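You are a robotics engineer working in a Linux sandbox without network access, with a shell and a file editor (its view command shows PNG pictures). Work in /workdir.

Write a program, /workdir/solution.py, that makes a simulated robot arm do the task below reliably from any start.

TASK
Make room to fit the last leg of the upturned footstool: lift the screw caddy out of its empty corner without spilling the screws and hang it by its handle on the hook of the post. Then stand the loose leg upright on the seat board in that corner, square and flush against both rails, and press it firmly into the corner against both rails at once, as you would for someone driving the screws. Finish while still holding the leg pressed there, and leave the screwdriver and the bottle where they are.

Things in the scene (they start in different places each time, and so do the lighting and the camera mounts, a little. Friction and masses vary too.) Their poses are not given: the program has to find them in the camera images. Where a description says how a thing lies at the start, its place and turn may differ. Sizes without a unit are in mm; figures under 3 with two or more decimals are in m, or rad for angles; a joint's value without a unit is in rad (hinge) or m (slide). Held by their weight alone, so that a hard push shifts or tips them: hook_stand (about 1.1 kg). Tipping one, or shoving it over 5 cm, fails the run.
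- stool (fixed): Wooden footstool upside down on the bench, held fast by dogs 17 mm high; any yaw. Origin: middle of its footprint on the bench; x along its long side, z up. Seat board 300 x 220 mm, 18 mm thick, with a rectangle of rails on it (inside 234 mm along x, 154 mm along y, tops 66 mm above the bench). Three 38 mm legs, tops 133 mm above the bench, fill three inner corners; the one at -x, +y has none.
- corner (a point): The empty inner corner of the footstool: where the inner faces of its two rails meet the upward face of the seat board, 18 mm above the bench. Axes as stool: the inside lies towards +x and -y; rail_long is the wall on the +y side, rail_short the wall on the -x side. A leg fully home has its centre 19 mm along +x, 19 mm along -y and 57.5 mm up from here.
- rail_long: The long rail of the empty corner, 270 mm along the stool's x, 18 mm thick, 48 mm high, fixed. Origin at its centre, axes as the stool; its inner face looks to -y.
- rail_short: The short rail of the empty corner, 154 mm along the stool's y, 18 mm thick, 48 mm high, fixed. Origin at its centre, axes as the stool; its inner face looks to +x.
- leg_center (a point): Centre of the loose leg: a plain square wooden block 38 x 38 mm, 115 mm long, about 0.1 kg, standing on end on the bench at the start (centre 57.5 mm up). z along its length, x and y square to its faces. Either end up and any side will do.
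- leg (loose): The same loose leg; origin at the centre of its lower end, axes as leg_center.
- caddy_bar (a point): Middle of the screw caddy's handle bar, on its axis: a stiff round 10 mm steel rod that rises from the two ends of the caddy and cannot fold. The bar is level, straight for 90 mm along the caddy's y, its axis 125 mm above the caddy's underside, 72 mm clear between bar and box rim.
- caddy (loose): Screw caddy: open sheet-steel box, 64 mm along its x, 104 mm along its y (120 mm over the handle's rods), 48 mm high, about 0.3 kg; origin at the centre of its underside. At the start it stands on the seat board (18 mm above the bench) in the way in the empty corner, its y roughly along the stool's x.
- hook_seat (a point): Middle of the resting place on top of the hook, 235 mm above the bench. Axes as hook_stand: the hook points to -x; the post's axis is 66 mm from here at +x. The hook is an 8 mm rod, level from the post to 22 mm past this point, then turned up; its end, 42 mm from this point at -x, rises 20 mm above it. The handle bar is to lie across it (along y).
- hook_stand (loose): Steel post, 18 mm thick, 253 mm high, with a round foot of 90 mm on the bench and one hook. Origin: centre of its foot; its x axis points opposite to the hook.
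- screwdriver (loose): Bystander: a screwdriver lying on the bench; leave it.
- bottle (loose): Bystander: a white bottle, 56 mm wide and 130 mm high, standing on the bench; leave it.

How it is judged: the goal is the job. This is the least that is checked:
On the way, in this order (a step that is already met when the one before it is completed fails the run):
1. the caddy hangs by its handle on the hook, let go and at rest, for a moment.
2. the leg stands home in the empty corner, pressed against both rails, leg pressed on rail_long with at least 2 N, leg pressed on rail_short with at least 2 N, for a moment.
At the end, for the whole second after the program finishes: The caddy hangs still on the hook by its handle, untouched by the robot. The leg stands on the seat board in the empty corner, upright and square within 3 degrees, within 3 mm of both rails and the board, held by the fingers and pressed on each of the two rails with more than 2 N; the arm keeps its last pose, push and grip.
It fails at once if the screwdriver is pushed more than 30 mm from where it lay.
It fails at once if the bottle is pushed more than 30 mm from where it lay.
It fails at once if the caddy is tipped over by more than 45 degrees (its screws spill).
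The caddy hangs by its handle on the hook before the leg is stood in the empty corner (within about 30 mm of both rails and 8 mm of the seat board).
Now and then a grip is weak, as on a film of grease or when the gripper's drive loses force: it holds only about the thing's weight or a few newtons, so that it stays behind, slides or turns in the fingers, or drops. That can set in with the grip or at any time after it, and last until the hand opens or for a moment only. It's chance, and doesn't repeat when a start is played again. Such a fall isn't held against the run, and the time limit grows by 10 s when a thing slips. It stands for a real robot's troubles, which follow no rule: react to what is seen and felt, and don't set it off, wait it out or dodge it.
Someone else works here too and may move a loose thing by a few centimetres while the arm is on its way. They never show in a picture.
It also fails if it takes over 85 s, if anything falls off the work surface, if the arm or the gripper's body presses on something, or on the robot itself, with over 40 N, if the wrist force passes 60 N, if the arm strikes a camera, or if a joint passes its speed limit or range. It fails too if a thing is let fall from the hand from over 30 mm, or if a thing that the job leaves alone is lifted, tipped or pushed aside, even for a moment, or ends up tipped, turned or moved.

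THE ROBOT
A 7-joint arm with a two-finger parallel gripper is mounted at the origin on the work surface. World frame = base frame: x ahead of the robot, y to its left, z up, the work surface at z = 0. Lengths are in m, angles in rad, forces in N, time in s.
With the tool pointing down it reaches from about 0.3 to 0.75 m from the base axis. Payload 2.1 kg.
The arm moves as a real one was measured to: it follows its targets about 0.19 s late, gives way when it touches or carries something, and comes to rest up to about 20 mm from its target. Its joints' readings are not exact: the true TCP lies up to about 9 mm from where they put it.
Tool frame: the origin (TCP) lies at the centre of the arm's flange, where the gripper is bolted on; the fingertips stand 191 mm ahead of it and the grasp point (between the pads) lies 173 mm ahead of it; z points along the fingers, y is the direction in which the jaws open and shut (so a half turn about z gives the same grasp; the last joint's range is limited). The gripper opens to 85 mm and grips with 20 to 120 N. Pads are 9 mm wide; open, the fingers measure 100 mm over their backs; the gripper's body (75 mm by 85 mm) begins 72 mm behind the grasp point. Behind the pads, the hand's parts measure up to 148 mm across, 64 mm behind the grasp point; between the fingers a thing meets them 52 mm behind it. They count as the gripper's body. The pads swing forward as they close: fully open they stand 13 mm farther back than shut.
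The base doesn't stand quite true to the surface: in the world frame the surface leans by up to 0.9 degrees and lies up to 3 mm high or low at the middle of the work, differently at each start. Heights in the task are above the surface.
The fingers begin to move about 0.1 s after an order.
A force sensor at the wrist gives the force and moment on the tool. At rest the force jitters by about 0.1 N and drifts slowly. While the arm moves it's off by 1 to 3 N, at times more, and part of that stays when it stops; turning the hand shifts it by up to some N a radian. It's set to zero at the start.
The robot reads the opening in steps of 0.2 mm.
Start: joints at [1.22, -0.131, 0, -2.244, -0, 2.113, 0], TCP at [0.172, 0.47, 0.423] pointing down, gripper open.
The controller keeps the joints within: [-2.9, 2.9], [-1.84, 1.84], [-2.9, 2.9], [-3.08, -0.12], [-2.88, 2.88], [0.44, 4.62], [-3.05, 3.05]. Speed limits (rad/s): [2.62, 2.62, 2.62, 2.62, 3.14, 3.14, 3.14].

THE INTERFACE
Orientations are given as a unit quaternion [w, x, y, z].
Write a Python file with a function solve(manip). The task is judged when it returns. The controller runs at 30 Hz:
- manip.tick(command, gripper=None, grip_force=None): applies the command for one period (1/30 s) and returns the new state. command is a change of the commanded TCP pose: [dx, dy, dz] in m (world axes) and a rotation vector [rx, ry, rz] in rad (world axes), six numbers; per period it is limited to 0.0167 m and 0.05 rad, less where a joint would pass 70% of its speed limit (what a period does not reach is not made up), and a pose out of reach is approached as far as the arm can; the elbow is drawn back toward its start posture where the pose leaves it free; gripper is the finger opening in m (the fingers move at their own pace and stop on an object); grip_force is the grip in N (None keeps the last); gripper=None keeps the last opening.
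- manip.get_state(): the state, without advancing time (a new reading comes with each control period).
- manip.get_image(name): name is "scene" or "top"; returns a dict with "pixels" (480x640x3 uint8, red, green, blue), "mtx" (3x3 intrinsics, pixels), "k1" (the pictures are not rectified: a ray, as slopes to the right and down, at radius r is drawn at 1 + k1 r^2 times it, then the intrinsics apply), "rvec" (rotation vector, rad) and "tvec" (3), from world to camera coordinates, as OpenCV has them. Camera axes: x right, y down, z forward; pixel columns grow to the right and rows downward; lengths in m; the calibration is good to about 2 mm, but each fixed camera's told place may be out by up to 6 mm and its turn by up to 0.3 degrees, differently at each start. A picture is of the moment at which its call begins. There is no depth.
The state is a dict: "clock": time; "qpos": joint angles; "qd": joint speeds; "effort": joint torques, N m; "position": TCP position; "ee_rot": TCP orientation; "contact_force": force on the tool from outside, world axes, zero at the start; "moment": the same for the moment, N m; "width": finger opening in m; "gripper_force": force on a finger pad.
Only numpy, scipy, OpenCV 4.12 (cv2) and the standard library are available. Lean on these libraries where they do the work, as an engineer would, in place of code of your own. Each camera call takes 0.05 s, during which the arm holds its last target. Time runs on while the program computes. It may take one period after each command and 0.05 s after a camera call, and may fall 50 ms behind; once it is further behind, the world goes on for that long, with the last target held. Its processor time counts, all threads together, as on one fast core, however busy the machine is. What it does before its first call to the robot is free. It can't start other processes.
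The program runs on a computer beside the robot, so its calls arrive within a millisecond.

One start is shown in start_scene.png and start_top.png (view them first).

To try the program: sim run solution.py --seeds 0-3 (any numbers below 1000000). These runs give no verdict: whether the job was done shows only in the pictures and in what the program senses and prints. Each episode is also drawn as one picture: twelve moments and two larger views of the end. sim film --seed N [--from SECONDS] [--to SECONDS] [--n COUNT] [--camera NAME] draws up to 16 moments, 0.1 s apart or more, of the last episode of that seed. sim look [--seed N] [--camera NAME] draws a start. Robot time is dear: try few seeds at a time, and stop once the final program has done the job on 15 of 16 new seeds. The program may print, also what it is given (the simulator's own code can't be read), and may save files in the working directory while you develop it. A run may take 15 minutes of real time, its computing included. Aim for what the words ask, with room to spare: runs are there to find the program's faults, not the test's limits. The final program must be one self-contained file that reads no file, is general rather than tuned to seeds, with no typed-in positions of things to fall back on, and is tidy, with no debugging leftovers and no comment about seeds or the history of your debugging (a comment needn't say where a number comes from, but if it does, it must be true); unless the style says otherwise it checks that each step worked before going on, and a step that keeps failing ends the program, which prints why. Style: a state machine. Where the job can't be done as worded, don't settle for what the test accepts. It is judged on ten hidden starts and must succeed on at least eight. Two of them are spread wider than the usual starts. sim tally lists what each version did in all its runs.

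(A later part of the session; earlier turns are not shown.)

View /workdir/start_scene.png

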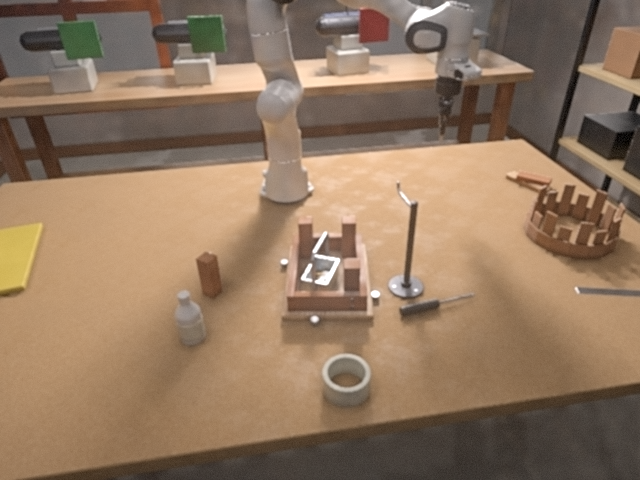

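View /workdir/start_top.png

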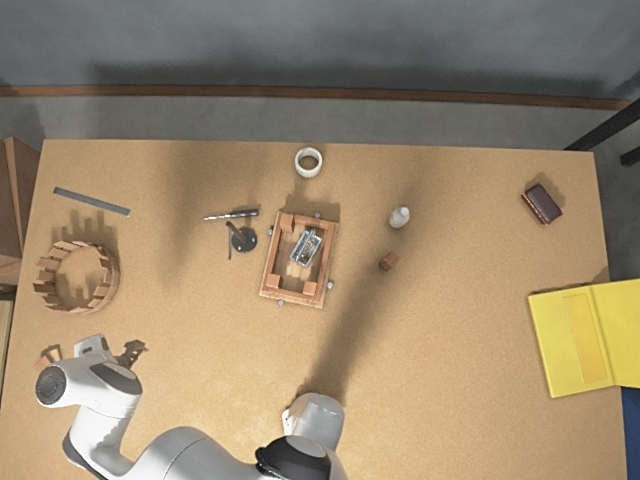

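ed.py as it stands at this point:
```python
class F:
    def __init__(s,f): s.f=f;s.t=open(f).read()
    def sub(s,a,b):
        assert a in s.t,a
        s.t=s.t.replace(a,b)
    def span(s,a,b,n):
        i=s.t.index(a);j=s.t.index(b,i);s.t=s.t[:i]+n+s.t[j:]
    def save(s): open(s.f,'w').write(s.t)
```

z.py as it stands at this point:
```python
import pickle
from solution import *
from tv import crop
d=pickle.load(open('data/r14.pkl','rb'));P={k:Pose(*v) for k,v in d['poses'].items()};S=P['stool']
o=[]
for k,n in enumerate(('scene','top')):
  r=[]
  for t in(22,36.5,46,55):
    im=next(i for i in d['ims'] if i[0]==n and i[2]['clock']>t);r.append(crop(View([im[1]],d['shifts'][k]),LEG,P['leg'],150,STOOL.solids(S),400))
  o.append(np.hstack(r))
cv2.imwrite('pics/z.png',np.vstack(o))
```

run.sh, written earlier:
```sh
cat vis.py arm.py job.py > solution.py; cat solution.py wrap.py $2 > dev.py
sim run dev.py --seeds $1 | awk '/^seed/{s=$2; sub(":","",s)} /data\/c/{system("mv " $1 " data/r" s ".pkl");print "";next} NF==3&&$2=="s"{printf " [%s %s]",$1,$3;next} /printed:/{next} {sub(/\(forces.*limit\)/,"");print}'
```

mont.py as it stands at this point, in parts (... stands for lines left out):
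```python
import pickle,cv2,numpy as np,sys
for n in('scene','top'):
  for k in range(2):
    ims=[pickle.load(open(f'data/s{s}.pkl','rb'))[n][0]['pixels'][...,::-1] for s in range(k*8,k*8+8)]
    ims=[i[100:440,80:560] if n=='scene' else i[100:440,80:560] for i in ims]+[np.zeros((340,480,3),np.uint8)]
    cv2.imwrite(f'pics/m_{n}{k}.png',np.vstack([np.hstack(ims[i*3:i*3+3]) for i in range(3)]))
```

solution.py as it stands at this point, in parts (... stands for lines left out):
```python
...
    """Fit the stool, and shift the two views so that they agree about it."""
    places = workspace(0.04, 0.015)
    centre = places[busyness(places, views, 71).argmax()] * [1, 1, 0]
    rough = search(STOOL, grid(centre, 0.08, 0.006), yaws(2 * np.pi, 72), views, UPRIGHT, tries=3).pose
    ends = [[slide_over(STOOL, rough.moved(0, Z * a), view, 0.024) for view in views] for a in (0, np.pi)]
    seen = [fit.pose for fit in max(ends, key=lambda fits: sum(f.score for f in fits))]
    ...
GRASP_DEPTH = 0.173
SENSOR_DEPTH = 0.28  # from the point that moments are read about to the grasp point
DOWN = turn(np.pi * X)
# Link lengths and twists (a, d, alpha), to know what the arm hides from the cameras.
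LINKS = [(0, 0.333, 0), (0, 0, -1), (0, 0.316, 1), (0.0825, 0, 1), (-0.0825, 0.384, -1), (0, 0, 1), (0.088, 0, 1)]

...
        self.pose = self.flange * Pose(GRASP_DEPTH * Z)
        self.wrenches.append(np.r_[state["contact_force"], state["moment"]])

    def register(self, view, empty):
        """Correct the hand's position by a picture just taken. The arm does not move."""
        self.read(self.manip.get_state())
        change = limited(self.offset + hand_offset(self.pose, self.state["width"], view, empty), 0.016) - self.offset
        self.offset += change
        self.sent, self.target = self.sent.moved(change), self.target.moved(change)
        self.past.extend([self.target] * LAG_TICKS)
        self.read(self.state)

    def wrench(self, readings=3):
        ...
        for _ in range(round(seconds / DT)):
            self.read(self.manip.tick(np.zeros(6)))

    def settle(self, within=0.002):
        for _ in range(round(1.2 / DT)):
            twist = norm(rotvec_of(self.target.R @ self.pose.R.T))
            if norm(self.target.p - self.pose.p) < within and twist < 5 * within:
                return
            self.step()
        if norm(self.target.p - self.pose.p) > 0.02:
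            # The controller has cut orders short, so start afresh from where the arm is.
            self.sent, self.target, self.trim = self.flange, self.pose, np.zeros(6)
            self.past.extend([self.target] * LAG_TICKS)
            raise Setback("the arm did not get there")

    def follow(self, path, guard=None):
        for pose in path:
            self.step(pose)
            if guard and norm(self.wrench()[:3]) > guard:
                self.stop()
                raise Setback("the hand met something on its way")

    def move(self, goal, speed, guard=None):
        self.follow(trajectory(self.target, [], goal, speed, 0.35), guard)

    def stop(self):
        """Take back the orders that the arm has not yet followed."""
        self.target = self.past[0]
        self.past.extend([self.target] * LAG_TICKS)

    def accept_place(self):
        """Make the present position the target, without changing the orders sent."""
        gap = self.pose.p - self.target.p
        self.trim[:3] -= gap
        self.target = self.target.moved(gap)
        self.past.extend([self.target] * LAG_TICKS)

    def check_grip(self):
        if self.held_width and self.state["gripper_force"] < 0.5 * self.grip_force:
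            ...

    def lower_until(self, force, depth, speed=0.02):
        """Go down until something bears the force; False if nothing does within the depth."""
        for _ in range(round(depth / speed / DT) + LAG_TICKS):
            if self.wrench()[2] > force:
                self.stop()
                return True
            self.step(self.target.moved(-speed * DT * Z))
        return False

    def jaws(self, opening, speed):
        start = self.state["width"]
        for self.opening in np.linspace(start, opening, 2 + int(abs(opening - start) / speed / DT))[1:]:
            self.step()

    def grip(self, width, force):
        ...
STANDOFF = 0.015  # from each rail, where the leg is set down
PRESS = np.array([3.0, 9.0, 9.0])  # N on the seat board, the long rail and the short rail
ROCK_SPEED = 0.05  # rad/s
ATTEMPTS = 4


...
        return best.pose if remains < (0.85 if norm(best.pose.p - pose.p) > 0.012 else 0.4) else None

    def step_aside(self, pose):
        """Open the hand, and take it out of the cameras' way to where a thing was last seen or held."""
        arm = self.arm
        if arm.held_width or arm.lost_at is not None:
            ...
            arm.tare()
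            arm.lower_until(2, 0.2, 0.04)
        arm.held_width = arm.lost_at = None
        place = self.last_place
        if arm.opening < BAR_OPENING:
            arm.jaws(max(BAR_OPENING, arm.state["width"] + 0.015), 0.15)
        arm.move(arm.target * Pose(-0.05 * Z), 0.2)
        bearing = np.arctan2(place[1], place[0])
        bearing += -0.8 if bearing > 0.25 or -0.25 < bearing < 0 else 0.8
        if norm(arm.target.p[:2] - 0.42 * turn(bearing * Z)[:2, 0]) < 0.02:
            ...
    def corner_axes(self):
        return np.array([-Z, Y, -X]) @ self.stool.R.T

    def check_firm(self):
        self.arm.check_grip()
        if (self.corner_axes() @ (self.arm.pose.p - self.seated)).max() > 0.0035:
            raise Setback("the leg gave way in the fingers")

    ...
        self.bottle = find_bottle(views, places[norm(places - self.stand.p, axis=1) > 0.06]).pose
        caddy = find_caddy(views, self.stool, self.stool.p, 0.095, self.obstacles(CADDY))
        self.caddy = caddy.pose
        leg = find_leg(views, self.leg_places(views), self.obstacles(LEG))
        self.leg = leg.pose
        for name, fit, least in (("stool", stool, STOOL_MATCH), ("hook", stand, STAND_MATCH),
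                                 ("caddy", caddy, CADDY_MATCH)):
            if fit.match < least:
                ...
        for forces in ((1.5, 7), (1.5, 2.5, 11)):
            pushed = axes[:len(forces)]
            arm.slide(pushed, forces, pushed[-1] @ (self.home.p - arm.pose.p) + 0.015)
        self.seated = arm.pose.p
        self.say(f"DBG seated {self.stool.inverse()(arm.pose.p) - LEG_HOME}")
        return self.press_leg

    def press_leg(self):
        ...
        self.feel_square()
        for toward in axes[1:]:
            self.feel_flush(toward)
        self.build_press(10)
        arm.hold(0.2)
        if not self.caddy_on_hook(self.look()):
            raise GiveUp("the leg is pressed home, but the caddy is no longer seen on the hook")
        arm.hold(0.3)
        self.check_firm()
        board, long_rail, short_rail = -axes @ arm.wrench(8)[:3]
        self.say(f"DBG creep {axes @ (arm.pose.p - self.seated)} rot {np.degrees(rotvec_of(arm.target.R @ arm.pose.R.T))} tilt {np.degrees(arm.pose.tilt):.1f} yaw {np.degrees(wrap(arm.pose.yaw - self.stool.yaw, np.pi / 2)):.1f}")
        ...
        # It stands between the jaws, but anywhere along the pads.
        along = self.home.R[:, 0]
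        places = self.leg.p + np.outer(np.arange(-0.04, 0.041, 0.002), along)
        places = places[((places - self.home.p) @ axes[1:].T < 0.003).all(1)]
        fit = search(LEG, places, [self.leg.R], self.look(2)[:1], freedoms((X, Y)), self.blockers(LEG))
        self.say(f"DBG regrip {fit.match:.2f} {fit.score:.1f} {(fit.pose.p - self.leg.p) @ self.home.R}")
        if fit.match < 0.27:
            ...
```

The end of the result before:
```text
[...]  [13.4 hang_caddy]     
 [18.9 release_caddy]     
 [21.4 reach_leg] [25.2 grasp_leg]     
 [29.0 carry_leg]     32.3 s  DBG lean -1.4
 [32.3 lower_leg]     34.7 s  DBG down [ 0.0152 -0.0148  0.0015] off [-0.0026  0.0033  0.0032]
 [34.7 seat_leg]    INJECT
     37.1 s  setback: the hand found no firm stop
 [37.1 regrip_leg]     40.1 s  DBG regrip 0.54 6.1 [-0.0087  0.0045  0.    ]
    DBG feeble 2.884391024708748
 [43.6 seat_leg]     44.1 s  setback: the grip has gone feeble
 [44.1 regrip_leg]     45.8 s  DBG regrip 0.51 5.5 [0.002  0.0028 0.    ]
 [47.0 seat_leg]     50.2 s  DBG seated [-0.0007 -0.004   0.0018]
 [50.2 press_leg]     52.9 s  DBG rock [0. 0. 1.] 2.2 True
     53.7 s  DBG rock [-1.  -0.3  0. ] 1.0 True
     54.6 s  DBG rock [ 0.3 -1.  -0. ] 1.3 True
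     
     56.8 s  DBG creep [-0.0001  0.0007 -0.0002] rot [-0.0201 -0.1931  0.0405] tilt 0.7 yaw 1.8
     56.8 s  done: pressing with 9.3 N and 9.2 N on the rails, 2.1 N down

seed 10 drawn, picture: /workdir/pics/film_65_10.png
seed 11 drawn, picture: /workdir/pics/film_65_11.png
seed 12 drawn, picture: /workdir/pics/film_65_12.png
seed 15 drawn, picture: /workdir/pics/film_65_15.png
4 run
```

```bash
cd /workdir; python3 - <<'E'
from ed import F
f=F('arm.py')
f.span("    def settle(","    def follow",'''    def settle(self, within=0.002):
        goal = self.target
        for _ in range(2):
            for _ in range(round(1.2 / DT)):
                if norm(goal.p - self.pose.p) < within and norm(rotvec_of(goal.R @ self.pose.R.T)) < 5 * within:
                    return
                self.step()
            if norm(goal.p - self.pose.p) < 0.015:
                return
            # The controller has cut orders short, so start afresh from where the arm is.
            self.sent, self.trim = self.flange, np.zeros(6)
            self.retarget(self.pose)
            self.move(goal, 0.1)
        raise Setback("the arm did not get there")

''')
f.sub('''        self.target = self.past[0]
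        self.past.extend([self.target] * LAG_TICKS)
''','''        self.retarget(self.past[0])
''')
f.sub('''        self.target = self.target.moved(gap)
        self.past.extend([self.target] * LAG_TICKS)
''','''        self.retarget(self.target.moved(gap))
''')
f.sub('''        self.sent, self.target = self.sent.moved(change), self.target.moved(change)
        self.past.extend([self.target] * LAG_TICKS)
''','''        self.sent = self.sent.moved(change)
        self.retarget(self.target.moved(change))
''')
f.sub('''    def register(''','''    def retarget(self, target):
        self.target = target
        self.past.extend([target] * LAG_TICKS)

    def register(''')
f.sub('''                self.stop()
                return True
''','''                self.stop()
                self.wait(0.2)
                if self.wrench()[2] > 0.7 * force:
                    return True
''')
f.span("        for _ in range(round(depth / speed / DT)","            if self.wrench()[2] > force",'''        lowest = self.target.p[2] - depth - LAG_TICKS * speed * DT
        for _ in range(round((depth / speed + 1) / DT)):
            if self.target.p[2] < lowest:
                break
''')
f.sub('''        for self.opening in np.linspace(start, opening, 2 + int(abs(opening - start) / speed / DT))[1:]:
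''','''        for width in np.linspace(start, opening, 2 + int(abs(opening - start) / speed / DT))[1:]:
            self.opening = width
''')
f.sub("# Link lengths and twists (a, d, alpha), to","# Link lengths and twists (a, d, alpha in quarter turns), to")
f.save()
f=F('job.py')
f.sub("def check_firm(self):","def check_firm(self, give=0.0035):");f.sub(".max() > 0.0035",".max() > give")
f.sub("        self.build_press(10)\n","        self.seated = arm.pose.p\n        self.build_press(10)\n")
f.sub("        arm.hold(0.3)\n        self.check_firm()","        arm.hold(0.3)\n        self.check_firm(0.002)")
f.sub("        places = places[((places - self.home.p) @ axes[1:].T < 0.003).all(1)]\n","        toward_rail = max(axes[1:], key=lambda axis: abs(axis @ along))\n        places = places[(places - self.home.p) @ toward_rail < 0.003]\n")
f.sub('''        leg = find_leg(views, self.leg_places(views), self.obstacles(LEG))
        self.leg = leg.pose
''','''        self.leg = find_leg(views, self.leg_places(views), self.obstacles(LEG)).pose
''')
f.sub('''        place = self.last_place
''','');f.sub("np.arctan2(place[1], place[0])","np.arctan2(self.last_place[1], self.last_place[0])")
f.sub('''"""Open the hand, and take it out of the cameras' way to where a thing was last seen or held."""''','''"""Put down what is held, clear the cameras' view of where the thing last was, and look."""''')
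f.sub("ATTEMPTS = 4","ATTEMPTS = 5")
f.save()
f=F('vis.py')
f.sub("grid(centre, 0.08, 0.006)","grid(centre, 0.096, 0.006)")
f.save()
E
cat > build.sh <<'E'
cat vis.py arm.py job.py | grep -v DBG > solution.py
E
sed -i 's#^cat vis.*#bash build.sh; cat vis.py arm.py job.py wrap.py $2 > dev.py#' run.sh; bash build.sh; python3 -m pyflakes solution.py; awk 'length>120{print FILENAME": "FNR}' solution.py; sed -n '/- the job/,$p' solution.py
cat > z.py <<'E'
import pickle
from solution import *
e=[]
for s in range(32):
    d=pickle.load(open(f'data/s{s}.pkl','rb'));V=[View(d[n]) for n in('scene','top')];p=workspace(.04,.015);c=p[busyness(p,V,71).argmax()]
    e.append(round(1e3*abs(find_stool(V).pose.p-c)[:2].max()))
print(e)
E
```

```bash
cd /workdir; python3 z.py; bash run.sh 16,17,23,27,28,31 | sed -E 's/[0-9.]+ s  DBG (width|lean).*//; s/DBG aim \[([0-9.]+),[^]]*\]/aim \1/'
```

```text
solution.py: 1039
solution.py: 1295
solution.py: 1301
solution.py: 1325
# ---------------------------------------------------------------- the job

BAR_GRIP_OFFSET = 0.025  # along the bar, which leaves its middle free for the hook
BAR_OPENING = 0.044
BAR_PASSING = 0.048  # above the seat: the hook's tip is then midway between bar and rim
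LEG_GRIP_HEIGHT = 0.085
LEG_GRIP = (LEG_GRIP_HEIGHT - LEG_LENGTH / 2) * Z
LEG_OPENING = 0.072
FALLEN_OPENING = 0.064
LEG_HOME = CORNER + (LEG_SIDE / 2, -LEG_SIDE / 2, LEG_GRIP_HEIGHT)  # of the grasp point, in the stool
STANDOFF = 0.015  # from each rail, where the leg is set down
PRESS = np.array([3.0, 9.0, 9.0])  # N on the seat board, the long rail and the short rail
ROCK_SPEED = 0.05  # rad/s
ATTEMPTS = 5


class GiveUp(Exception):
    """The job cannot be finished."""


class Job:
    """The state machine: each state is a method that returns the next state, or raises a Setback."""

    def __init__(self, manip):
        self.manip = manip
        self.arm = Arm(manip)
        self.shifts = np.zeros((2, 2))
        self.first_views = self.before_views = self.latest_views = None
        self.stool = self.stand = self.bottle = self.caddy = self.leg = None
        self.grasp = self.in_hand = self.last_place = self.home = self.seated = None
        self.lean, self.standoff = 0.0, STANDOFF

    def run(self):
        recovery = {
            self.survey: self.survey,
            self.locate_caddy: self.locate_caddy,
            self.reach_caddy: self.locate_caddy,
            self.grasp_caddy: self.locate_caddy,
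            self.carry_caddy: self.locate_caddy,
            self.aim_caddy: self.back_off_hook,
            self.hang_caddy: self.back_off_hook,
            self.back_off_hook: self.locate_caddy,
            self.release_caddy: self.locate_caddy,
            self.locate_leg: self.locate_leg,
            self.plan_fallen_leg: self.locate_leg,
            self.stand_leg_up: self.locate_leg,
            self.reach_leg: self.locate_leg,
            self.grasp_leg: self.locate_leg,
            self.carry_leg: self.locate_leg,
            self.lower_leg: self.lift_leg,
            self.lift_leg: self.locate_leg,
            self.seat_leg: self.regrip_leg,
            self.press_leg: self.regrip_leg,
            self.regrip_leg: self.locate_leg,
        }
        failures = Counter()
        state = self.survey
        while state:
            self.say(state.__name__)
            try:
                state = state()
            except Setback as setback:
                self.say(f"setback: {setback}")
                failures[state] += 1
                if failures[state] >= ATTEMPTS:
                    return self.say(f"giving up: {state.__name__} failed {ATTEMPTS} times ({setback})")
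                state = recovery[state]
            except GiveUp as reason:
                return self.say(f"giving up: {reason}")

    # ------------------------------------------------------------ helpers

    def say(self, text):
        print(f"{self.manip.get_state()['clock']:5.1f} s  {text}")

    def look(self, frames=1):
        pictures = [[self.manip.get_image(name) for _ in range(frames)] for name in ("scene", "top")]
        return [View(*pair) for pair in zip(pictures, self.shifts)]

    def obstacles(self, without=None):
        boxes = STOOL.solids(self.stool) + bottle_solids(self.bottle)
        for shape, pose, solids in ((STAND, self.stand, stand_solids), (CADDY, self.caddy, caddy_solids),
                                    (LEG, self.leg, LEG.solids)):
            if pose and shape is not without:
                boxes += solids(pose)
        return boxes

    def blockers(self, thing):
        return self.obstacles(thing) + self.arm.solids()

    def travel(self, goal, load=None, speed=0.35):
        arm = self.arm
        body = hand_points(arm.held_width or arm.opening)
        if load:
            body = np.vstack([body, self.in_hand(load.edges[::2, :3])])
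        bench = (Pose(self.stool.p - 0.1 * Z), np.array([2, 2, 0.1]))
        arm.follow(route(arm.target, goal, body, self.obstacles(load) + [bench], speed))

    def room(self, hand, opening, thing):
        """The least gap between the hand, at that pose and on its way in, and the other things."""
        points = np.vstack([hand_points(opening) - back * Z for back in (0, 0.025, 0.05, 0.075)])
        return clearance(hand(points), self.obstacles(thing)).min()

    def easiest(self, poses, opening, thing):
        """Of hand poses that all would do, the one with room around it and little turning."""
        def cost(pose):
            wrist, now = wrist_angle(pose), wrist_angle(self.arm.target)
            swing = rotvec_of(pose.R @ self.arm.target.R.T)
            awkward = abs(wrist) > 2.2 or abs(wrist - now + swing[2]) > np.pi
            cramped = max(0, 0.025 - self.room(pose, opening, thing))
            return norm(swing) + 0.5 * abs(wrist) + 100 * awkward + 300 * (cramped + overreach(pose))
        return min(poses, key=cost)

    def moved_to(self, shape, pose, views):
        """The thing's new pose if it is no longer where it was, else None."""
        blockers = self.blockers(shape)
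        turned = [turn(a * Z) @ pose.R for a in np.linspace(-0.45, 0.45, 7)]
        here = refine(shape, pose, views, ON_PLANE, blockers)
        best = search(shape, grid(pose.p, 0.07, 0.004), turned, views, ON_PLANE, blockers, tries=2)
        best = max(best, here, key=lambda fit: fit.score)
        remains = Fit(shape, pose, views, blockers).score / max(best.score, 1)
        return best.pose if remains < (0.85 if norm(best.pose.p - pose.p) > 0.012 else 0.4) else None

    def step_aside(self, pose):
        """Put down what is held, clear the cameras' view of where the thing last was, and look."""
        arm = self.arm
        if arm.held_width or arm.lost_at is not None:
            self.last_place = arm.pose.p if arm.held_width else arm.lost_at
        elif pose:
            self.last_place = pose.p
        if arm.held_width:
            arm.wait(0.4)
            arm.tare()
            arm.lower_until(2, 0.2, 0.04)
        arm.held_width = arm.lost_at = None
        if arm.opening < BAR_OPENING:
            arm.jaws(max(BAR_OPENING, arm.state["width"] + 0.015), 0.15)
        arm.move(arm.target * Pose(-0.05 * Z), 0.2)
        bearing = np.arctan2(self.last_place[1], self.last_place[0])
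        bearing += -0.8 if bearing > 0.25 or -0.25 < bearing < 0 else 0.8
        if norm(arm.target.p[:2] - 0.42 * turn(bearing * Z)[:2, 0]) < 0.02:
            bearing = -np.sign(bearing) * 1.1
        wrist = np.clip(wrist_angle(arm.target), -1.2, 1.2)
        self.travel(Pose(turn(bearing * Z) @ (0.42, 0, 0.32), pointing_down(bearing - wrist)), speed=0.42)
        arm.wait(0.2)
        return self.look(2)

    def hover(self, shape, pose, height):
        """Go above the planned grasp, see that the thing is still there, and see where the hand is."""
        self.travel(self.grasp * Pose(-height * Z))
        self.arm.settle(0.003)
        self.arm.wait(0.1)
        views = self.look()
        self.arm.register(views[0], self.first_views[0])
        if self.moved_to(shape, pose, views):
            raise Setback("it has been moved")

    def pick(self, shape, pose, width, force):
        arm = self.arm
        arm.wait(0.25)
        arm.tare()
        above = self.grasp(-0.75 * norm(arm.target.p - self.grasp.p) * Z)
        arm.follow(trajectory(arm.target, [above], self.grasp, 0.07, 0.35), guard=5)
        arm.settle()
        if self.moved_to(shape, pose, self.look()):
            raise Setback("it has been moved")
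        arm.grip(width, force)
        self.in_hand = self.grasp.inverse() * pose

    def watch_hook(self):
        views = self.look()
        moved = self.moved_to(STAND, self.stand, views)
        if moved:
            self.stand = moved
            raise Setback("the hook has been moved")
        return views

    def caddy_on_hook(self, views):
        """The caddy's pose if it is seen hanging on the hook, else None."""
        seat = self.stand * Pose(HOOK_SEAT + BAR_RADIUS * Z)
        turns = [seat.R @ turn(a * Z) @ turn(b * X) for a in np.linspace(-0.5, 0.5, 7) for b in (-0.3, -0.15, 0, 0.15, 0.3)]
        fit = search(CADDY, grid(seat.p, 0.036, 0.004), turns, views, freedoms((X, Y), (X, Y, Z)),
                     self.blockers(CADDY), tries=3)
        return fit.pose if fit.match > CADDY_MATCH and norm(fit.pose.p - seat.p) < 0.055 else None

    def leg_places(self, views):
        places = bench_places(views, self.stool, LEG_LENGTH / 2)
        for other, radius in ((self.stand, 0.055), (self.bottle, 0.04)):
            places = places[norm((places - other.p)[:, :2], axis=1) > radius]
        return places

    def leg_lean(self, views):
        """By what angle the held leg is seen to have turned about the jaws' axis."""
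        held, blockers = self.arm.pose * self.in_hand, self.blockers(LEG)
        jaws = self.arm.pose.R[:, 1]
        seen = polish_leg(held, views[:1], (jaws,), blockers)
        return norm(rotvec_of(seen.R @ held.R.T))

    def corner_axes(self):
        return np.array([-Z, Y, -X]) @ self.stool.R.T

    def check_firm(self, give=0.0035):
        self.arm.check_grip()
        if (self.corner_axes() @ (self.arm.pose.p - self.seated)).max() > give:
            raise Setback("the leg gave way in the fingers")

    def build_press(self, ticks):
        """Push into the corner until the forces have been right for so many periods."""
        arm, axes, steady = self.arm, self.corner_axes(), 0
        for _ in range(round(3.5 / DT)):
            arm.push(axes, PRESS)
            self.check_firm()
            right = (abs(PRESS + axes @ arm.wrench()[:3]) < 2).all()
            steady = steady + 1 if right and norm(rotvec_of(arm.target.R @ arm.pose.R.T)) < 0.014 else 0
            if steady >= ticks:
                break

    def rock(self, hinge, limit, passed):
        """Turn the pressed leg about the hinge until passed() holds; the angle turned, or None."""
        arm, axes = self.arm, self.corner_axes()
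        ordered, began = arm.target.R, arm.pose.R
        for tick in range(round((limit / ROCK_SPEED + 1.5) / DT)):
            arm.target = Pose(arm.target.p, turn(min(ROCK_SPEED * tick * DT, limit + 0.02) * hinge) @ ordered)
            arm.push(axes, PRESS)
            self.check_firm()
            angle = rotvec_of(arm.pose.R @ began.T) @ hinge
            if passed() or angle > limit:
                break
        reached = rotvec_of(arm.pose.R @ ordered.T) @ hinge
        arm.target = Pose(arm.target.p, turn(reached * hinge) @ ordered)
        return angle if passed() else None

    def feel_square(self):
        """Twist the pressed leg; it turns easily toward square, and resists as soon as it is past it."""
        arm, axes = self.arm, self.corner_axes()

        def lever():
            wrench = arm.wrench()
            return wrench[5] / max(np.mean(-axes[1:] @ wrench[:3]), 4)

        way = 1 if lever() > 0 else -1
        angle = self.rock(way * Z, 0.1, lambda: -way * lever() > 0.025)
        if angle is None or angle < 0.015:
            way = -way
            if self.rock(way * Z, 0.2 if angle is None else 0.11, lambda: -way * lever() > 0.025) is None:
                raise Setback("the leg does not come square with the rails")
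        arm.target = arm.target.moved(0, -0.007 * way * Z)

    def feel_flush(self, toward):
        """Lean the pressed leg; where it is flush, the contact passes from the rail's edge to the leg's foot."""
        arm, hinge = self.arm, np.cross(Z, toward)

        def contact_height():
            wrench = arm.wrench(4)
            return SENSOR_DEPTH + LEG_GRIP_HEIGHT - wrench[3:] @ hinge / max(-wrench[:3] @ toward, 1)

        way, height = (-1, 0.012) if contact_height() > 0.025 else (1, 0.042)
        if self.rock(way * hinge, 0.075, lambda: way * (contact_height() - height) > 0) is None:
            raise Setback("the leg does not lie flat against the rail")
        arm.target = arm.target.moved(0, -0.012 * way * hinge)

    # ------------------------------------------------------------ states: the caddy

    def survey(self):
        self.shifts = np.zeros((2, 2))
        views = self.first_views = self.before_views = self.look(2)
        stool = find_stool(views)
        self.stool, self.shifts = stool.pose, [view.shift for view in views]
        places = bench_places(views, self.stool, 0)
        stand = find_stand(views, places)
        self.stand = stand.pose
        self.bottle = find_bottle(views, places[norm(places - self.stand.p, axis=1) > 0.06]).pose
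        caddy = find_caddy(views, self.stool, self.stool.p, 0.095, self.obstacles(CADDY))
        self.caddy = caddy.pose
        self.leg = find_leg(views, self.leg_places(views), self.obstacles(LEG)).pose
        for name, fit, least in (("stool", stool, STOOL_MATCH), ("hook", stand, STAND_MATCH),
                                 ("caddy", caddy, CADDY_MATCH)):
            if fit.match < least:
                raise Setback(f"the {name} is not to be seen")
        return self.reach_caddy

    def locate_caddy(self):
        views = self.step_aside(self.caddy)
        self.caddy = None
        self.stand = self.moved_to(STAND, self.stand, views) or self.stand
        hanging = self.caddy_on_hook(views)
        if hanging:
            self.caddy, self.before_views = hanging, views
            return self.reach_leg
        blockers = self.blockers(CADDY)
        fit = find_caddy(views, self.stool, self.last_place, 0.15, blockers)
        if fit.match < 0.58:
            tilts = [turn((a, b, 0)) for a, b in product(np.linspace(-0.5, 0.5, 5), repeat=2)]
            fresh = [view.changes_since(old) for view, old in zip(views, self.before_views)]
            fallen = find_fallen(CADDY, fresh, self.last_place, np.arange(0.11, 0.205, 0.01),
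                                 [R for tilt in tilts for R in yaws(np.pi, 12, tilt)], blockers)
            fallen = refine(CADDY, fallen.pose, views, FREE, blockers)
            if fallen.score > 1.1 * fit.score:
                fit = fallen
            spilled = find_spilled_caddy(fresh, self.last_place, self.stool.p[2], blockers)
            if spilled.score > fit.score:
                fit = spilled
        if fit.match < 0.48:
            raise Setback("the caddy is not to be seen")
        if fit.pose.tilt > np.pi / 4:
            raise GiveUp("the caddy has fallen over and spilled its screws")
        self.caddy = fit.pose
        return self.reach_caddy

    def reach_caddy(self):
        bar = self.caddy.R[:, 1]
        grasps = [Pose(self.caddy.p + side * BAR_GRIP_OFFSET * bar, R)
                  for side in (-1, 1) for R in yaws(2 * np.pi, 2, pointing_down(np.arctan2(bar[1], bar[0])))]
        self.grasp = self.easiest(grasps, BAR_OPENING, CADDY)
        self.arm.opening = BAR_OPENING
        self.hover(CADDY, self.caddy, 0.055)
        return self.grasp_caddy

    def grasp_caddy(self):
        arm = self.arm
        self.pick(CADDY, self.caddy, 2 * BAR_RADIUS, 80)
        height = self.stand(HOOK_SEAT)[2] + BAR_PASSING
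        arm.move(arm.target.moved((height - arm.target.p[2]) * Z), 0.12, guard=18)
        return self.carry_caddy

    def carry_caddy(self):
        arm = self.arm
        self.stand = self.moved_to(STAND, self.stand, self.look()) or self.stand
        lead = 0.105 if norm(self.stand(HOOK_SEAT)[:2]) > 0.38 else 0.08
        level = [self.stand * Pose(HOOK_SEAT + (-lead, 0, BAR_PASSING), R) for R in yaws(2 * np.pi, 2)]
        goal = self.easiest([pose * self.in_hand.inverse() for pose in level], 2 * BAR_RADIUS, CADDY)
        self.travel(goal, CADDY, 0.25)
        arm.settle()
        return self.aim_caddy

    def aim_caddy(self):
        """See the hook and the held caddy in the same picture, so that camera errors cancel."""
        arm = self.arm
        arm.wait(0.1)
        views = self.watch_hook()
        blockers = self.blockers(CADDY)
        fits = [slide_over(CADDY, arm.pose * Pose(R=turn(a * Y)) * self.in_hand, views[0], 0.018, blockers)
                for a in (0, -0.1, 0.1, -0.2, 0.2, -0.3, 0.3)]
        fit = max(fits, key=lambda f: f.score * (1.08 if f is fits[0] else 1))
        if fit.match < 0.38:
            raise Setback("the caddy is not to be seen in the hand")
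        self.in_hand = arm.pose.inverse() * fit.pose
        return self.hang_caddy

    def hang_caddy(self):
        arm = self.arm
        # If the caddy has turned in the fingers, the hand leans so that it hangs level.
        R = turn(np.cross(arm.target.R @ self.in_hand.R[:, 2], Z)) @ arm.target.R

        def bar_at(lead, height):
            return Pose(self.stand(HOOK_SEAT + (-lead, 0, height)) - R @ self.in_hand.p, R)

        arm.wait(0.15)
        arm.tare()
        arm.follow(trajectory(arm.target, [bar_at(0.075, BAR_PASSING).p], bar_at(0.035, BAR_PASSING), 0.08, 0.35), 4)
        arm.wait(0.15)
        self.watch_hook()
        arm.move(bar_at(0, BAR_PASSING), 0.06, guard=3)
        arm.wait(0.15)
        self.watch_hook()
        arm.move(bar_at(0, 0.024), 0.06, guard=4)
        arm.settle()
        self.watch_hook()
        arm.wait(0.2)
        arm.tare()
        met = arm.lower_until(1.6, 0.036, 0.015)
        self.watch_hook()
        if not met:
            raise Setback("the handle did not meet the hook")
        return self.release_caddy

    def back_off_hook(self):
        arm = self.arm
        if not arm.held_width:
            return self.locate_caddy
        x, _, z = self.stand.inverse()(arm.target(self.in_hand.p)) - HOOK_SEAT
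        arm.move(arm.target.moved((BAR_PASSING - z) * Z), 0.06)
        arm.move(arm.target.moved(min(-0.09 - x, 0) * self.stand.R[:, 0]), 0.08)
        self.stand = refine(STAND, self.stand, self.look(), ON_PLANE, self.blockers(STAND)).pose
        return self.carry_caddy

    def release_caddy(self):
        arm = self.arm
        self.caddy = arm.pose * self.in_hand
        arm.accept_place()
        arm.release(0.038)
        arm.move(arm.target * Pose(-0.065 * Z), 0.1)
        arm.wait(0.2)
        views = self.look(2)
        hanging = self.caddy_on_hook(views)
        if not hanging:
            raise Setback("the caddy is not seen on the hook")
        self.caddy, self.before_views = hanging, views
        if Fit(LEG, self.leg, views, self.blockers(LEG)).match < LEG_MATCH or self.moved_to(LEG, self.leg, views):
            fit = find_leg(views, self.leg_places(views), self.blockers(LEG))
            if fit.match < LEG_MATCH:
                return self.locate_leg
            self.leg = fit.pose
        return self.reach_leg

    # ------------------------------------------------------------ states: the leg

    def locate_leg(self):
        views = self.step_aside(self.leg)
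        self.leg = None
        blockers = self.blockers(LEG)
        places = self.leg_places(views)
        places = places[np.argsort(norm(places - self.last_place, axis=1))[:1500]]
        fit = find_leg(views, places, blockers)
        if fit.match < 0.46 or norm((fit.pose.p - self.last_place)[:2]) > 0.08:
            fresh = [view.changes_since(old) for view, old in zip(views, self.before_views)]
            fallen = find_fallen_leg(fresh, self.last_place, self.stool.p[2], blockers)
            apart = clearance(fallen.pose.p, self.obstacles(LEG)) > 0.012
            if apart and fallen.match > LEG_MATCH and fallen.score > Fit(LEG, fit.pose, fresh, blockers).score:
                fit = fallen
                if fit.pose.tilt < 0.2:
                    upright = refine(LEG, Pose(fit.pose.p, turn(fit.pose.yaw * Z)), views, UPRIGHT, blockers)
                    fit.pose = polish_leg(upright.pose, views, blockers=blockers)
        if fit.match < LEG_MATCH:
            raise Setback("the leg is not to be seen")
        self.leg = fit.pose
        self.latest_views = views
        return self.reach_leg if self.leg.tilt < 0.2 else self.plan_fallen_leg

    def plan_fallen_leg(self):
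        """Choose a grasp near one end, with the hand aslant so that it can be turned upright."""
        leg = self.leg
        jaws = min(leg.R.T[:2], key=lambda axis: abs(axis[2]))
        options, gaps = {}, {}
        for top in (leg.R[:, 2], -leg.R[:, 2]):
            under = unit(np.cross(top, jaws)) * -np.sign(np.cross(top, jaws)[2])
            for slant, way, aside in product(np.radians([0, 20, 40, 60, 75]), (-1, 1), (0, -0.005, 0.005, -0.009, 0.009)):
                ahead = np.sin(slant) * under - np.cos(slant) * top
                grasp = Pose(leg.p + LEG_GRIP[2] * top - 0.007 * ahead + aside * jaws,
                             np.c_[np.cross(way * jaws, ahead), way * jaws, ahead])
                if ahead[2] < -0.8 and overreach(grasp) < 0.02:
                    options[grasp] = Pose(leg.p, np.c_[np.cross(jaws, top), jaws, top])
                    gaps[grasp] = min(self.room(grasp, FALLEN_OPENING, LEG), (FALLEN_OPENING - LEG_SIDE) / 2 - abs(aside))
        roomy = [grasp for grasp, gap in gaps.items() if gap > max(0.0005, 0.8 * max(gaps.values()))]
        if not roomy:
            raise Setback("the leg lies where the hand cannot take it")
        self.grasp = self.easiest(roomy, FALLEN_OPENING, LEG)
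        self.leg = options[self.grasp]
        return self.stand_leg_up

    def stand_leg_up(self):
        """Pick up the fallen leg, turn it upright and stand it on a free part of the bench."""
        arm, leg = self.arm, self.leg
        arm.opening = FALLEN_OPENING
        self.hover(LEG, leg, 0.06)
        self.pick(LEG, leg, LEG_SIDE, 120)
        arm.move(arm.target.moved(0.07 * Z), 0.15, guard=18)

        places = workspace(self.stool.p[2], 0.02)
        radius = norm(places[:, :2], axis=1)
        room = np.minimum(clearance(places + 0.1 * Z, self.obstacles(LEG)), 0.16)
        cost = (norm(places - leg.p, axis=1) + 5 * np.maximum(abs(radius - 0.5) - 0.06, 0) - 10 * room
                + 20 * busyness(places, self.latest_views[1:], 25))
        spot = places[cost.argmin()] + (LEG_LENGTH / 2 + 0.022) * Z
        # With the jaws along the radius the hand lies across the arm, and the wrist stays off the bench.
        outward = turn((np.arctan2(spot[1], spot[0]) + np.pi / 2) * Z)
        goal = self.easiest([Pose(spot, R) * self.in_hand.inverse() for R in yaws(2 * np.pi, 2, outward)], LEG_OPENING, LEG)
        self.travel(goal, LEG, 0.25)
        arm.settle()
        arm.wait(0.2)
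        arm.tare()
        if not arm.lower_until(2, 0.045, 0.025):
            raise Setback("the leg did not meet the bench")
        arm.accept_place()
        arm.release(0.08)
        arm.move(arm.target * Pose(-0.08 * Z), 0.15)
        fit = find_leg(self.look(2), grid(spot - 0.022 * Z, 0.04, 0.004), self.blockers(LEG))
        if fit.match < LEG_MATCH:
            raise Setback("the leg did not stay upright")
        self.leg = fit.pose
        return self.reach_leg

    def reach_leg(self):
        grasps = [Pose(self.leg.p + LEG_GRIP, R) for R in yaws(2 * np.pi, 4, pointing_down(self.leg.yaw))]
        self.grasp = self.easiest(grasps, LEG_OPENING, LEG)
        self.arm.opening = LEG_OPENING
        self.hover(LEG, self.leg, 0.075)
        return self.grasp_leg

    def grasp_leg(self):
        arm = self.arm
        self.pick(LEG, self.leg, LEG_SIDE, 120)
        arm.move(arm.target.moved(0.04 * Z), 0.1, guard=18)
        return self.carry_leg

    def carry_leg(self):
        homes = [Pose(self.stool(LEG_HOME), R) for R in yaws(2 * np.pi, 4, pointing_down(self.stool.yaw))]
        self.home = self.easiest(homes, LEG_SIDE, LEG)
        self.travel(self.home.moved(self.stool.R @ (STANDOFF, -STANDOFF, 0.075)), LEG, 0.25)
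        self.arm.settle(0.003)
        self.arm.wait(0.1)
        views = self.look(2)
        self.arm.register(views[0], self.first_views[0])
        self.lean = self.leg_lean(views)
        self.standoff = STANDOFF + LEG_GRIP_HEIGHT * self.lean * (self.lean > 0.07)
        return self.lower_leg

    def lower_leg(self):
        arm = self.arm
        above, low = (self.stool(LEG_HOME + (self.standoff, -self.standoff, z)) for z in (0.065, 0.012))
        arm.wait(0.2)
        arm.tare()
        for pose in trajectory(arm.target, [above], Pose(low, arm.target.R), 0.06, 0.35):
            if arm.wrench()[2] > 2.5:
                break
            arm.step(pose)
        if not arm.lower_until(2.2, 0.03):
            raise Setback("the leg did not meet the seat board")
        self.leg = arm.pose * self.in_hand
        height = arm.pose.p[2] - self.home.p[2]
        if height > 0.04 and self.standoff < 0.025:
            raise Setback("the leg came down on a rail")
        if height > 0.012 or self.lean > 0.07:
            self.say("the leg has shifted in the fingers")
            return self.regrip_leg
        return self.seat_leg

    def lift_leg(self):
        """Try again farther from the rails."""
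        arm = self.arm
        if not arm.held_width:
            return self.locate_leg
        self.standoff += 0.012
        arm.move(arm.target.moved(0.015 * Z), 0.06)
        arm.move(arm.target.moved(self.stool.R @ (0.012, -0.012, 0)), 0.06)
        arm.settle()
        return self.lower_leg

    def seat_leg(self):
        """Slide the leg over the board to the long rail, then along that to the short rail."""
        arm, axes = self.arm, self.corner_axes()
        for forces in ((1.5, 7), (1.5, 2.5, 11)):
            pushed = axes[:len(forces)]
            arm.slide(pushed, forces, pushed[-1] @ (self.home.p - arm.pose.p) + 0.015)
        self.seated = arm.pose.p
        return self.press_leg

    def press_leg(self):
        arm, axes = self.arm, self.corner_axes()
        self.build_press(3)
        self.feel_square()
        for toward in axes[1:]:
            self.feel_flush(toward)
        self.seated = arm.pose.p
        self.build_press(10)
        arm.hold(0.2)
        if not self.caddy_on_hook(self.look()):
            raise GiveUp("the leg is pressed home, but the caddy is no longer seen on the hook")
        arm.hold(0.3)
        self.check_firm(0.002)
        board, long_rail, short_rail = -axes @ arm.wrench(8)[:3]
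        if min(long_rail, short_rail) < 0.6 * PRESS[1]:
            raise Setback("the push on the rails does not hold")
        self.say(f"done: pressing with {long_rail:.1f} N and {short_rail:.1f} N on the rails, {board:.1f} N down")
        return None

    def regrip_leg(self):
        """Draw back from the rails, let the leg stand on the board by itself, and take it anew."""
        arm, axes = self.arm, self.corner_axes()
        if not arm.held_width:
            return self.locate_leg
        arm.accept_place()
        arm.held_width = None
        arm.target = Pose(arm.target.p, self.home.R)
        back = -np.maximum(axes[1:] @ (arm.pose.p - self.home.p) + 0.008, 0) @ axes[1:]
        if back.any():
            for tick in range(40):
                arm.target = arm.target.moved(back / 15 * (tick < 15))
                arm.push(axes[:1], 1.5)
            arm.accept_place()
        arm.release(0.08)
        arm.move(Pose(np.r_[arm.target.p[:2], self.home.p[2]], self.home.R), 0.06, guard=10)
        arm.settle()
        self.leg = Pose(arm.target.p - LEG_GRIP, self.stool.R)
        # It stands between the jaws, but anywhere along the pads.
        along = self.home.R[:, 0]
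        places = self.leg.p + np.outer(np.arange(-0.04, 0.041, 0.002), along)
        toward_rail = max(axes[1:], key=lambda axis: abs(axis @ along))
        places = places[(places - self.home.p) @ toward_rail < 0.003]
        fit = search(LEG, places, [self.leg.R], self.look(2)[:1], freedoms((X, Y)), self.blockers(LEG))
        if fit.match < 0.27:
            raise Setback("the leg is not seen standing between the fingers")
        aside = (fit.pose.p - self.leg.p) @ along
        if abs(aside) > 0.004:
            arm.move(arm.target.moved(aside * along), 0.05, guard=10)
            arm.settle()
        arm.grip(LEG_SIDE, 120)
        return self.seat_leg


def solve(manip):
    Job(manip).run()
```

```text
[2, 22, 40, 28, 55, 30, 11, 38, 40, 50, 47, 35, 8, 40, 8, 23, 24, 18, 17, 16, 50, 32, 49, 11, 42, 28, 28, 21, 31, 26, 66, 38]
seed 16: ran (61.48 s, 3.64 s of it while the program computed)
  peaks : {'wrist_N': 16.24, 'joint_speed': 0.43}; upsets: ['hook_stand was moved 20 mm at 16.9 s']
 [0.0 survey] [2.0 reach_caddy] [6.2 grasp_caddy] [10.2 carry_caddy] [14.0 aim_caddy]     14.5 s  aim 0.61 [-0.0039 -0.0064  0.0056] off [-0.     0.004  0.   ]
 [14.5 hang_caddy]     17.3 s  DBG moved? 0.76 0.57 [ 0.0172 -0.0029  0.    ]
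     17.3 s  setback: the hook has been moved
 [17.3 back_off_hook] [19.0 carry_caddy] [20.3 aim_caddy]     20.7 s  aim 0.59 [-0.0012  0.0046  0.0026] off [-0.     0.004  0.   ]
 [20.7 hang_caddy]     26.3 s  DBG touch [-0.001   0.0005  0.0113]
 [26.3 release_caddy]     28.8 s  DBG hook 0.62 [-0.0117  0.004   0.    ] [-0.936  -5.7067  3.5052]
 [28.9 reach_leg]     31.5 s  DBG moved? 0.73 0.62 [-0.0005 -0.0024  0.    ]
 [31.5 grasp_leg]     33.3 s  DBG moved? 0.67 0.67 [-0.033  -0.0093  0.    ]
     33.3 s  setback: it has been moved
 [33.3 locate_leg]     36.0 s  DBG leg 0.48 11 [ 0.4467 -0.281   0.0549]
 [36.0 reach_leg]     39.0 s  DBG moved? 0.77 0.63 [-0.0012 -0.0039  0.    ]
 [39.0 grasp_leg]     41.9 s  DBG moved? 0.70 0.67 [ 0.0001 -0.0025  0.    ]
     
 [43.6 carry_leg]     
 [47.2 lower_leg]     49.8 s  DBG down [ 0.0146 -0.0155  0.002 ] off [-0.0003  0.0049  0.0002]
 [49.8 seat_leg]     53.1 s  DBG seated [ 0.0008 -0.0031  0.0021]
 [53.1 press_leg]     55.2 s  DBG rock [-0. -0. -1.] 0.4 True
     56.1 s  DBG rock [0. 0. 1.] 0.5 True
     57.1 s  DBG rock [ 0.6 -0.8 -0. ] 1.4 True
     57.8 s  DBG rock [-0.8 -0.6  0. ] 1.0 True
     59.8 s  DBG hook 0.64 [ 0.0013 -0.0016  0.    ] [ 1.2616 -0.578   0.334 ]
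     60.1 s  DBG creep [-0.0002  0.0008 -0.0003] rot [ 0.2937 -0.1168 -0.0804] tilt 0.3 yaw -0.4
     60.1 s  done: pressing with 8.9 N and 8.9 N on the rails, 1.8 N down

seed 17: ran (49.41 s, 3.08 s of it while the program computed)
  peaks : {'wrist_N': 15.24, 'joint_speed': 0.4}
 [0.0 survey] [1.9 reach_caddy] [5.8 grasp_caddy] [11.0 carry_caddy] [15.0 aim_caddy]     15.4 s  aim 0.5 [-0.0015 -0.0025  0.0011] off [0.0003 0.0057 0.0001]
 [15.4 hang_caddy]     21.7 s  DBG touch [-0.001  -0.0011  0.0064]
 [21.7 release_caddy]     24.2 s  DBG hook 0.57 [-0.0079 -0.0005  0.    ] [ 0.5447 -2.741  -0.8283]
 [24.3 reach_leg] [28.3 grasp_leg]     30.1 s  DBG moved? 0.65 0.66 [-0.0048  0.0049  0.    ]
     
 [31.9 carry_leg]     
 [35.4 lower_leg]     37.9 s  DBG down [ 0.0147 -0.0157  0.005 ] off [0.0005 0.0064 0.0001]
 [37.9 seat_leg]     41.4 s  DBG seated [0.0043 0.0035 0.0061]
 [41.4 press_leg]     43.8 s  DBG rock [0. 0. 1.] 1.6 True
     45.0 s  DBG rock [ 0.7 -0.7 -0. ] 2.2 True
     45.6 s  DBG rock [-0.7 -0.7  0. ] 0.9 True
     47.7 s  DBG hook 0.60 [-0.0071 -0.0023  0.    ] [ 1.2563 -1.6098  0.3233]
     48.0 s  DBG creep [-0.0001  0.0008 -0.0004] rot [ 0.2489 -0.0847  0.1127] tilt 1.1 yaw 1.2
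     48.0 s  done: pressing with 9.0 N and 9.0 N on the rails, 2.1 N down

seed 23: ran (53.42 s, 3.32 s of it while the program computed)
  peaks : {'wrist_N': 17.7, 'joint_speed': 0.5}; upsets: ['hook_stand was moved 27 mm at 15.8 s']
 [0.0 survey] [1.9 reach_caddy] [5.9 grasp_caddy] [9.8 carry_caddy] [14.0 aim_caddy]     14.5 s  aim 0.51 [ 0.0013  0.0008 -0.002 ] off [-0.0004  0.0022  0.0007]
 [14.5 hang_caddy]     16.1 s  DBG moved? 0.26 0.60 [0.0205 0.0166 0.    ]
     16.1 s  setback: the hook has been moved
 [16.1 back_off_hook] [17.3 carry_caddy] [18.1 aim_caddy]     18.5 s  aim 0.51 [-0.0023 -0.0048 -0.0021] off [-0.0004  0.0022  0.0007]
 [18.5 hang_caddy]     25.3 s  DBG touch [-0.001  -0.0008  0.0053]
 [25.3 release_caddy]     27.8 s  DBG hook 0.55 [-0.0052  0.0042  0.    ] [-3.5943 -2.4745 -0.2113]
 [27.9 reach_leg] [32.2 grasp_leg]     
 [35.7 carry_leg]     
 [38.9 lower_leg]     41.5 s  DBG down [ 0.0154 -0.0162  0.005 ] off [-0.0042  0.0026  0.0058]
 [41.5 seat_leg]     45.3 s  DBG seated [-0.0033  0.0016  0.006 ]
 [45.3 press_leg]     47.5 s  DBG rock [0. 0. 1.] 1.0 True
     48.6 s  DBG rock [-0.8 -0.7  0. ] 2.3 True
     49.9 s  DBG rock [ 0.7 -0.8 -0. ] 1.5 True
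     51.7 s  DBG hook 0.60 [-0.0027  0.003   0.    ] [-2.7959 -1.2418 -1.1432]
     52.0 s  DBG creep [-0.     -0.0004  0.0001] rot [-0.0054  0.435  -0.3075] tilt 2.5 yaw 1.0
     52.0 s  done: pressing with 7.7 N and 8.8 N on the rails, 0.6 N down

seed 27: ran (71.54 s, 4.54 s of it while the program computed)
  peaks : {'wrist_N': 3.21, 'joint_speed': 0.38}; upsets: ['hook_stand was moved 32 mm at 16.5 s']
 [0.0 survey] [1.9 reach_caddy] [5.6 grasp_caddy] [10.4 carry_caddy] [14.8 aim_caddy]     15.3 s  aim 0.55 [ 0.     -0.0013 -0.0012] off [0.0002 0.0028 0.    ]
 [15.3 hang_caddy]     16.9 s  DBG moved? 0.44 0.63 [-0.0245  0.017   0.    ]
     16.9 s  setback: the hook has been moved
 [16.9 back_off_hook] [18.7 carry_caddy] [19.5 aim_caddy]     19.9 s  aim 0.56 [ 0.0004 -0.     -0.0008] off [0.0002 0.0028 0.    ]
 [19.9 hang_caddy]     26.9 s  DBG touch [-0.0013 -0.0008  0.0068]
 [26.9 release_caddy]     29.4 s  DBG hook 0.53 [-0.0098  0.0057  0.    ] [-2.4999 -3.6142  9.509 ]
 [29.5 reach_leg] [33.2 grasp_leg]     35.9 s  setback: the fingers closed to 0 mm, not 38 mm
 [35.9 locate_leg]     39.3 s  DBG leg 0.48 9 [ 0.4869 -0.1914  0.0553]
 [39.3 reach_leg] [42.2 grasp_leg]     44.0 s  DBG moved? 0.72 0.65 [-0.0397 -0.0029  0.    ]
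     44.0 s  setback: it has been moved
 [44.0 locate_leg]     47.1 s  DBG leg 0.46 8 [ 0.4817 -0.1891  0.0517]
 [47.1 reach_leg]     50.1 s  DBG moved? 0.80 0.55 [ 0.0038 -0.0024  0.    ]
 [50.1 grasp_leg]     51.9 s  DBG moved? 0.69 0.62 [-0.0408 -0.0057  0.    ]
     51.9 s  setback: it has been moved
 [51.9 locate_leg]     54.9 s  DBG leg 0.50 10 [ 0.4871 -0.1939  0.0595]
 [54.9 reach_leg] [58.0 grasp_leg]     60.9 s  setback: the fingers closed to 0 mm, not 38 mm
 [60.9 locate_leg]     64.2 s  DBG leg 0.49 10 [ 0.487  -0.1937  0.0609]
 [64.2 reach_leg] [67.3 grasp_leg]     70.1 s  setback: the fingers closed to 0 mm, not 38 mm
     70.1 s  giving up: grasp_leg failed 5 times (the fingers closed to 0 mm, not 38 mm)

seed 28: ran (47.63 s, 2.56 s of it while the program computed)
  peaks : {'wrist_N': 16.2, 'joint_speed': 0.47}
 [0.0 survey] [1.9 reach_caddy] [5.5 grasp_caddy] [10.2 carry_caddy] [13.7 aim_caddy]     14.1 s  aim 0.46 [-0.0046 -0.0034  0.006 ] off [0.0015 0.007  0.0001]
 [14.1 hang_caddy]     19.8 s  DBG touch [-0.0009 -0.0003  0.013 ]
 [19.8 release_caddy]     22.3 s  DBG hook 0.53 [-0.0042  0.0054  0.    ] [-5.4606 -4.6648 -0.0565]
 [22.3 reach_leg] [25.9 grasp_leg]     
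 [29.8 carry_leg]     
 [33.4 lower_leg]     35.9 s  DBG down [ 0.0157 -0.0151  0.0032] off [-0.0007  0.0074  0.0014]
 [35.9 seat_leg]     39.5 s  DBG seated [-0.0032  0.0043  0.004 ]
 [39.5 press_leg]     41.1 s  DBG rock [-0. -0. -1.] 0.8 True
     42.2 s  DBG rock [0. 0. 1.] 0.7 True
     43.2 s  DBG rock [-1.  -0.2  0. ] 2.1 True
     43.9 s  DBG rock [ 0.2 -1.  -0. ] 0.6 True
     46.0 s  DBG hook 0.62 [-0.0019  0.0036  0.    ] [-1.4531  0.7658  0.1248]
     46.3 s  DBG creep [-0.0002  0.001   0.0002] rot [-0.0006 -0.269   0.2445] tilt 1.3 yaw -0.5
     46.3 s  done: pressing with 9.3 N and 8.8 N on the rails, 2.0 N down

seed 31: ran (61.19 s, 3.26 s of it while the program computed)
  peaks : {'wrist_N': 14.65, 'joint_speed': 0.41}; upsets: ['hook_stand was moved 18 mm at 20.2 s']
 [0.0 survey] [1.9 reach_caddy] [5.9 grasp_caddy] [9.9 carry_caddy] [14.7 aim_caddy]     15.1 s  aim 0.52 [-0.0015  0.0002  0.0034] off [ 0.0016  0.0023 -0.0017]
 [15.1 hang_caddy]     21.0 s  DBG moved? 0.42 0.58 [0.0001 0.0162 0.    ]
     21.0 s  setback: the hook has been moved
 [21.0 back_off_hook] [23.5 carry_caddy] [25.2 aim_caddy]     25.6 s  aim 0.47 [-0.0012 -0.0055 -0.0043] off [ 0.0016  0.0023 -0.0017]
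 [25.6 hang_caddy]     32.6 s  DBG touch [-0.001   0.      0.0039]
 [32.6 release_caddy]     35.1 s  DBG hook 0.50 [-0.0003  0.0027  0.    ] [-2.4932 -0.1429 -0.5247]
 [35.1 reach_leg] [39.5 grasp_leg]     41.3 s  DBG moved? 0.75 0.51 [-0.0012  0.0005  0.    ]
     
 [43.1 carry_leg]     
 [47.5 lower_leg]     50.3 s  DBG down [ 0.0148 -0.0149 -0.0037] off [ 0.0002  0.     -0.0013]
 [50.3 seat_leg]     54.1 s  DBG seated [ 0.0024 -0.0015 -0.0039]
 [54.1 press_leg]     55.8 s  DBG rock [-0. -0. -1.] 0.9 True
     56.5 s  DBG rock [ 1.  -0.2 -0. ] 1.1 True
     57.7 s  DBG rock [-0.2 -1.   0. ] 0.8 True
     59.5 s  DBG hook 0.59 [-0.0034 -0.0062  0.    ] [ 1.9517 -4.3445 -2.0232]
     59.8 s  DBG creep [ 0.      0.0001 -0.0002] rot [0.1358 0.16   0.057 ] tilt 0.5 yaw -0.5
     59.8 s  done: pressing with 8.9 N and 8.0 N on the rails, 2.9 N down

seed 16 drawn, picture: /workdir/pics/film_71_16.png
seed 17 drawn, picture: /workdir/pics/film_71_17.png
seed 23 drawn, picture: /workdir/pics/film_71_23.png
seed 27 drawn, picture: /workdir/pics/film_71_27.png
seed 28 drawn, picture: /workdir/pics/film_71_28.png
seed 31 drawn, picture: /workdir/pics/film_71_31.png
6 run
```

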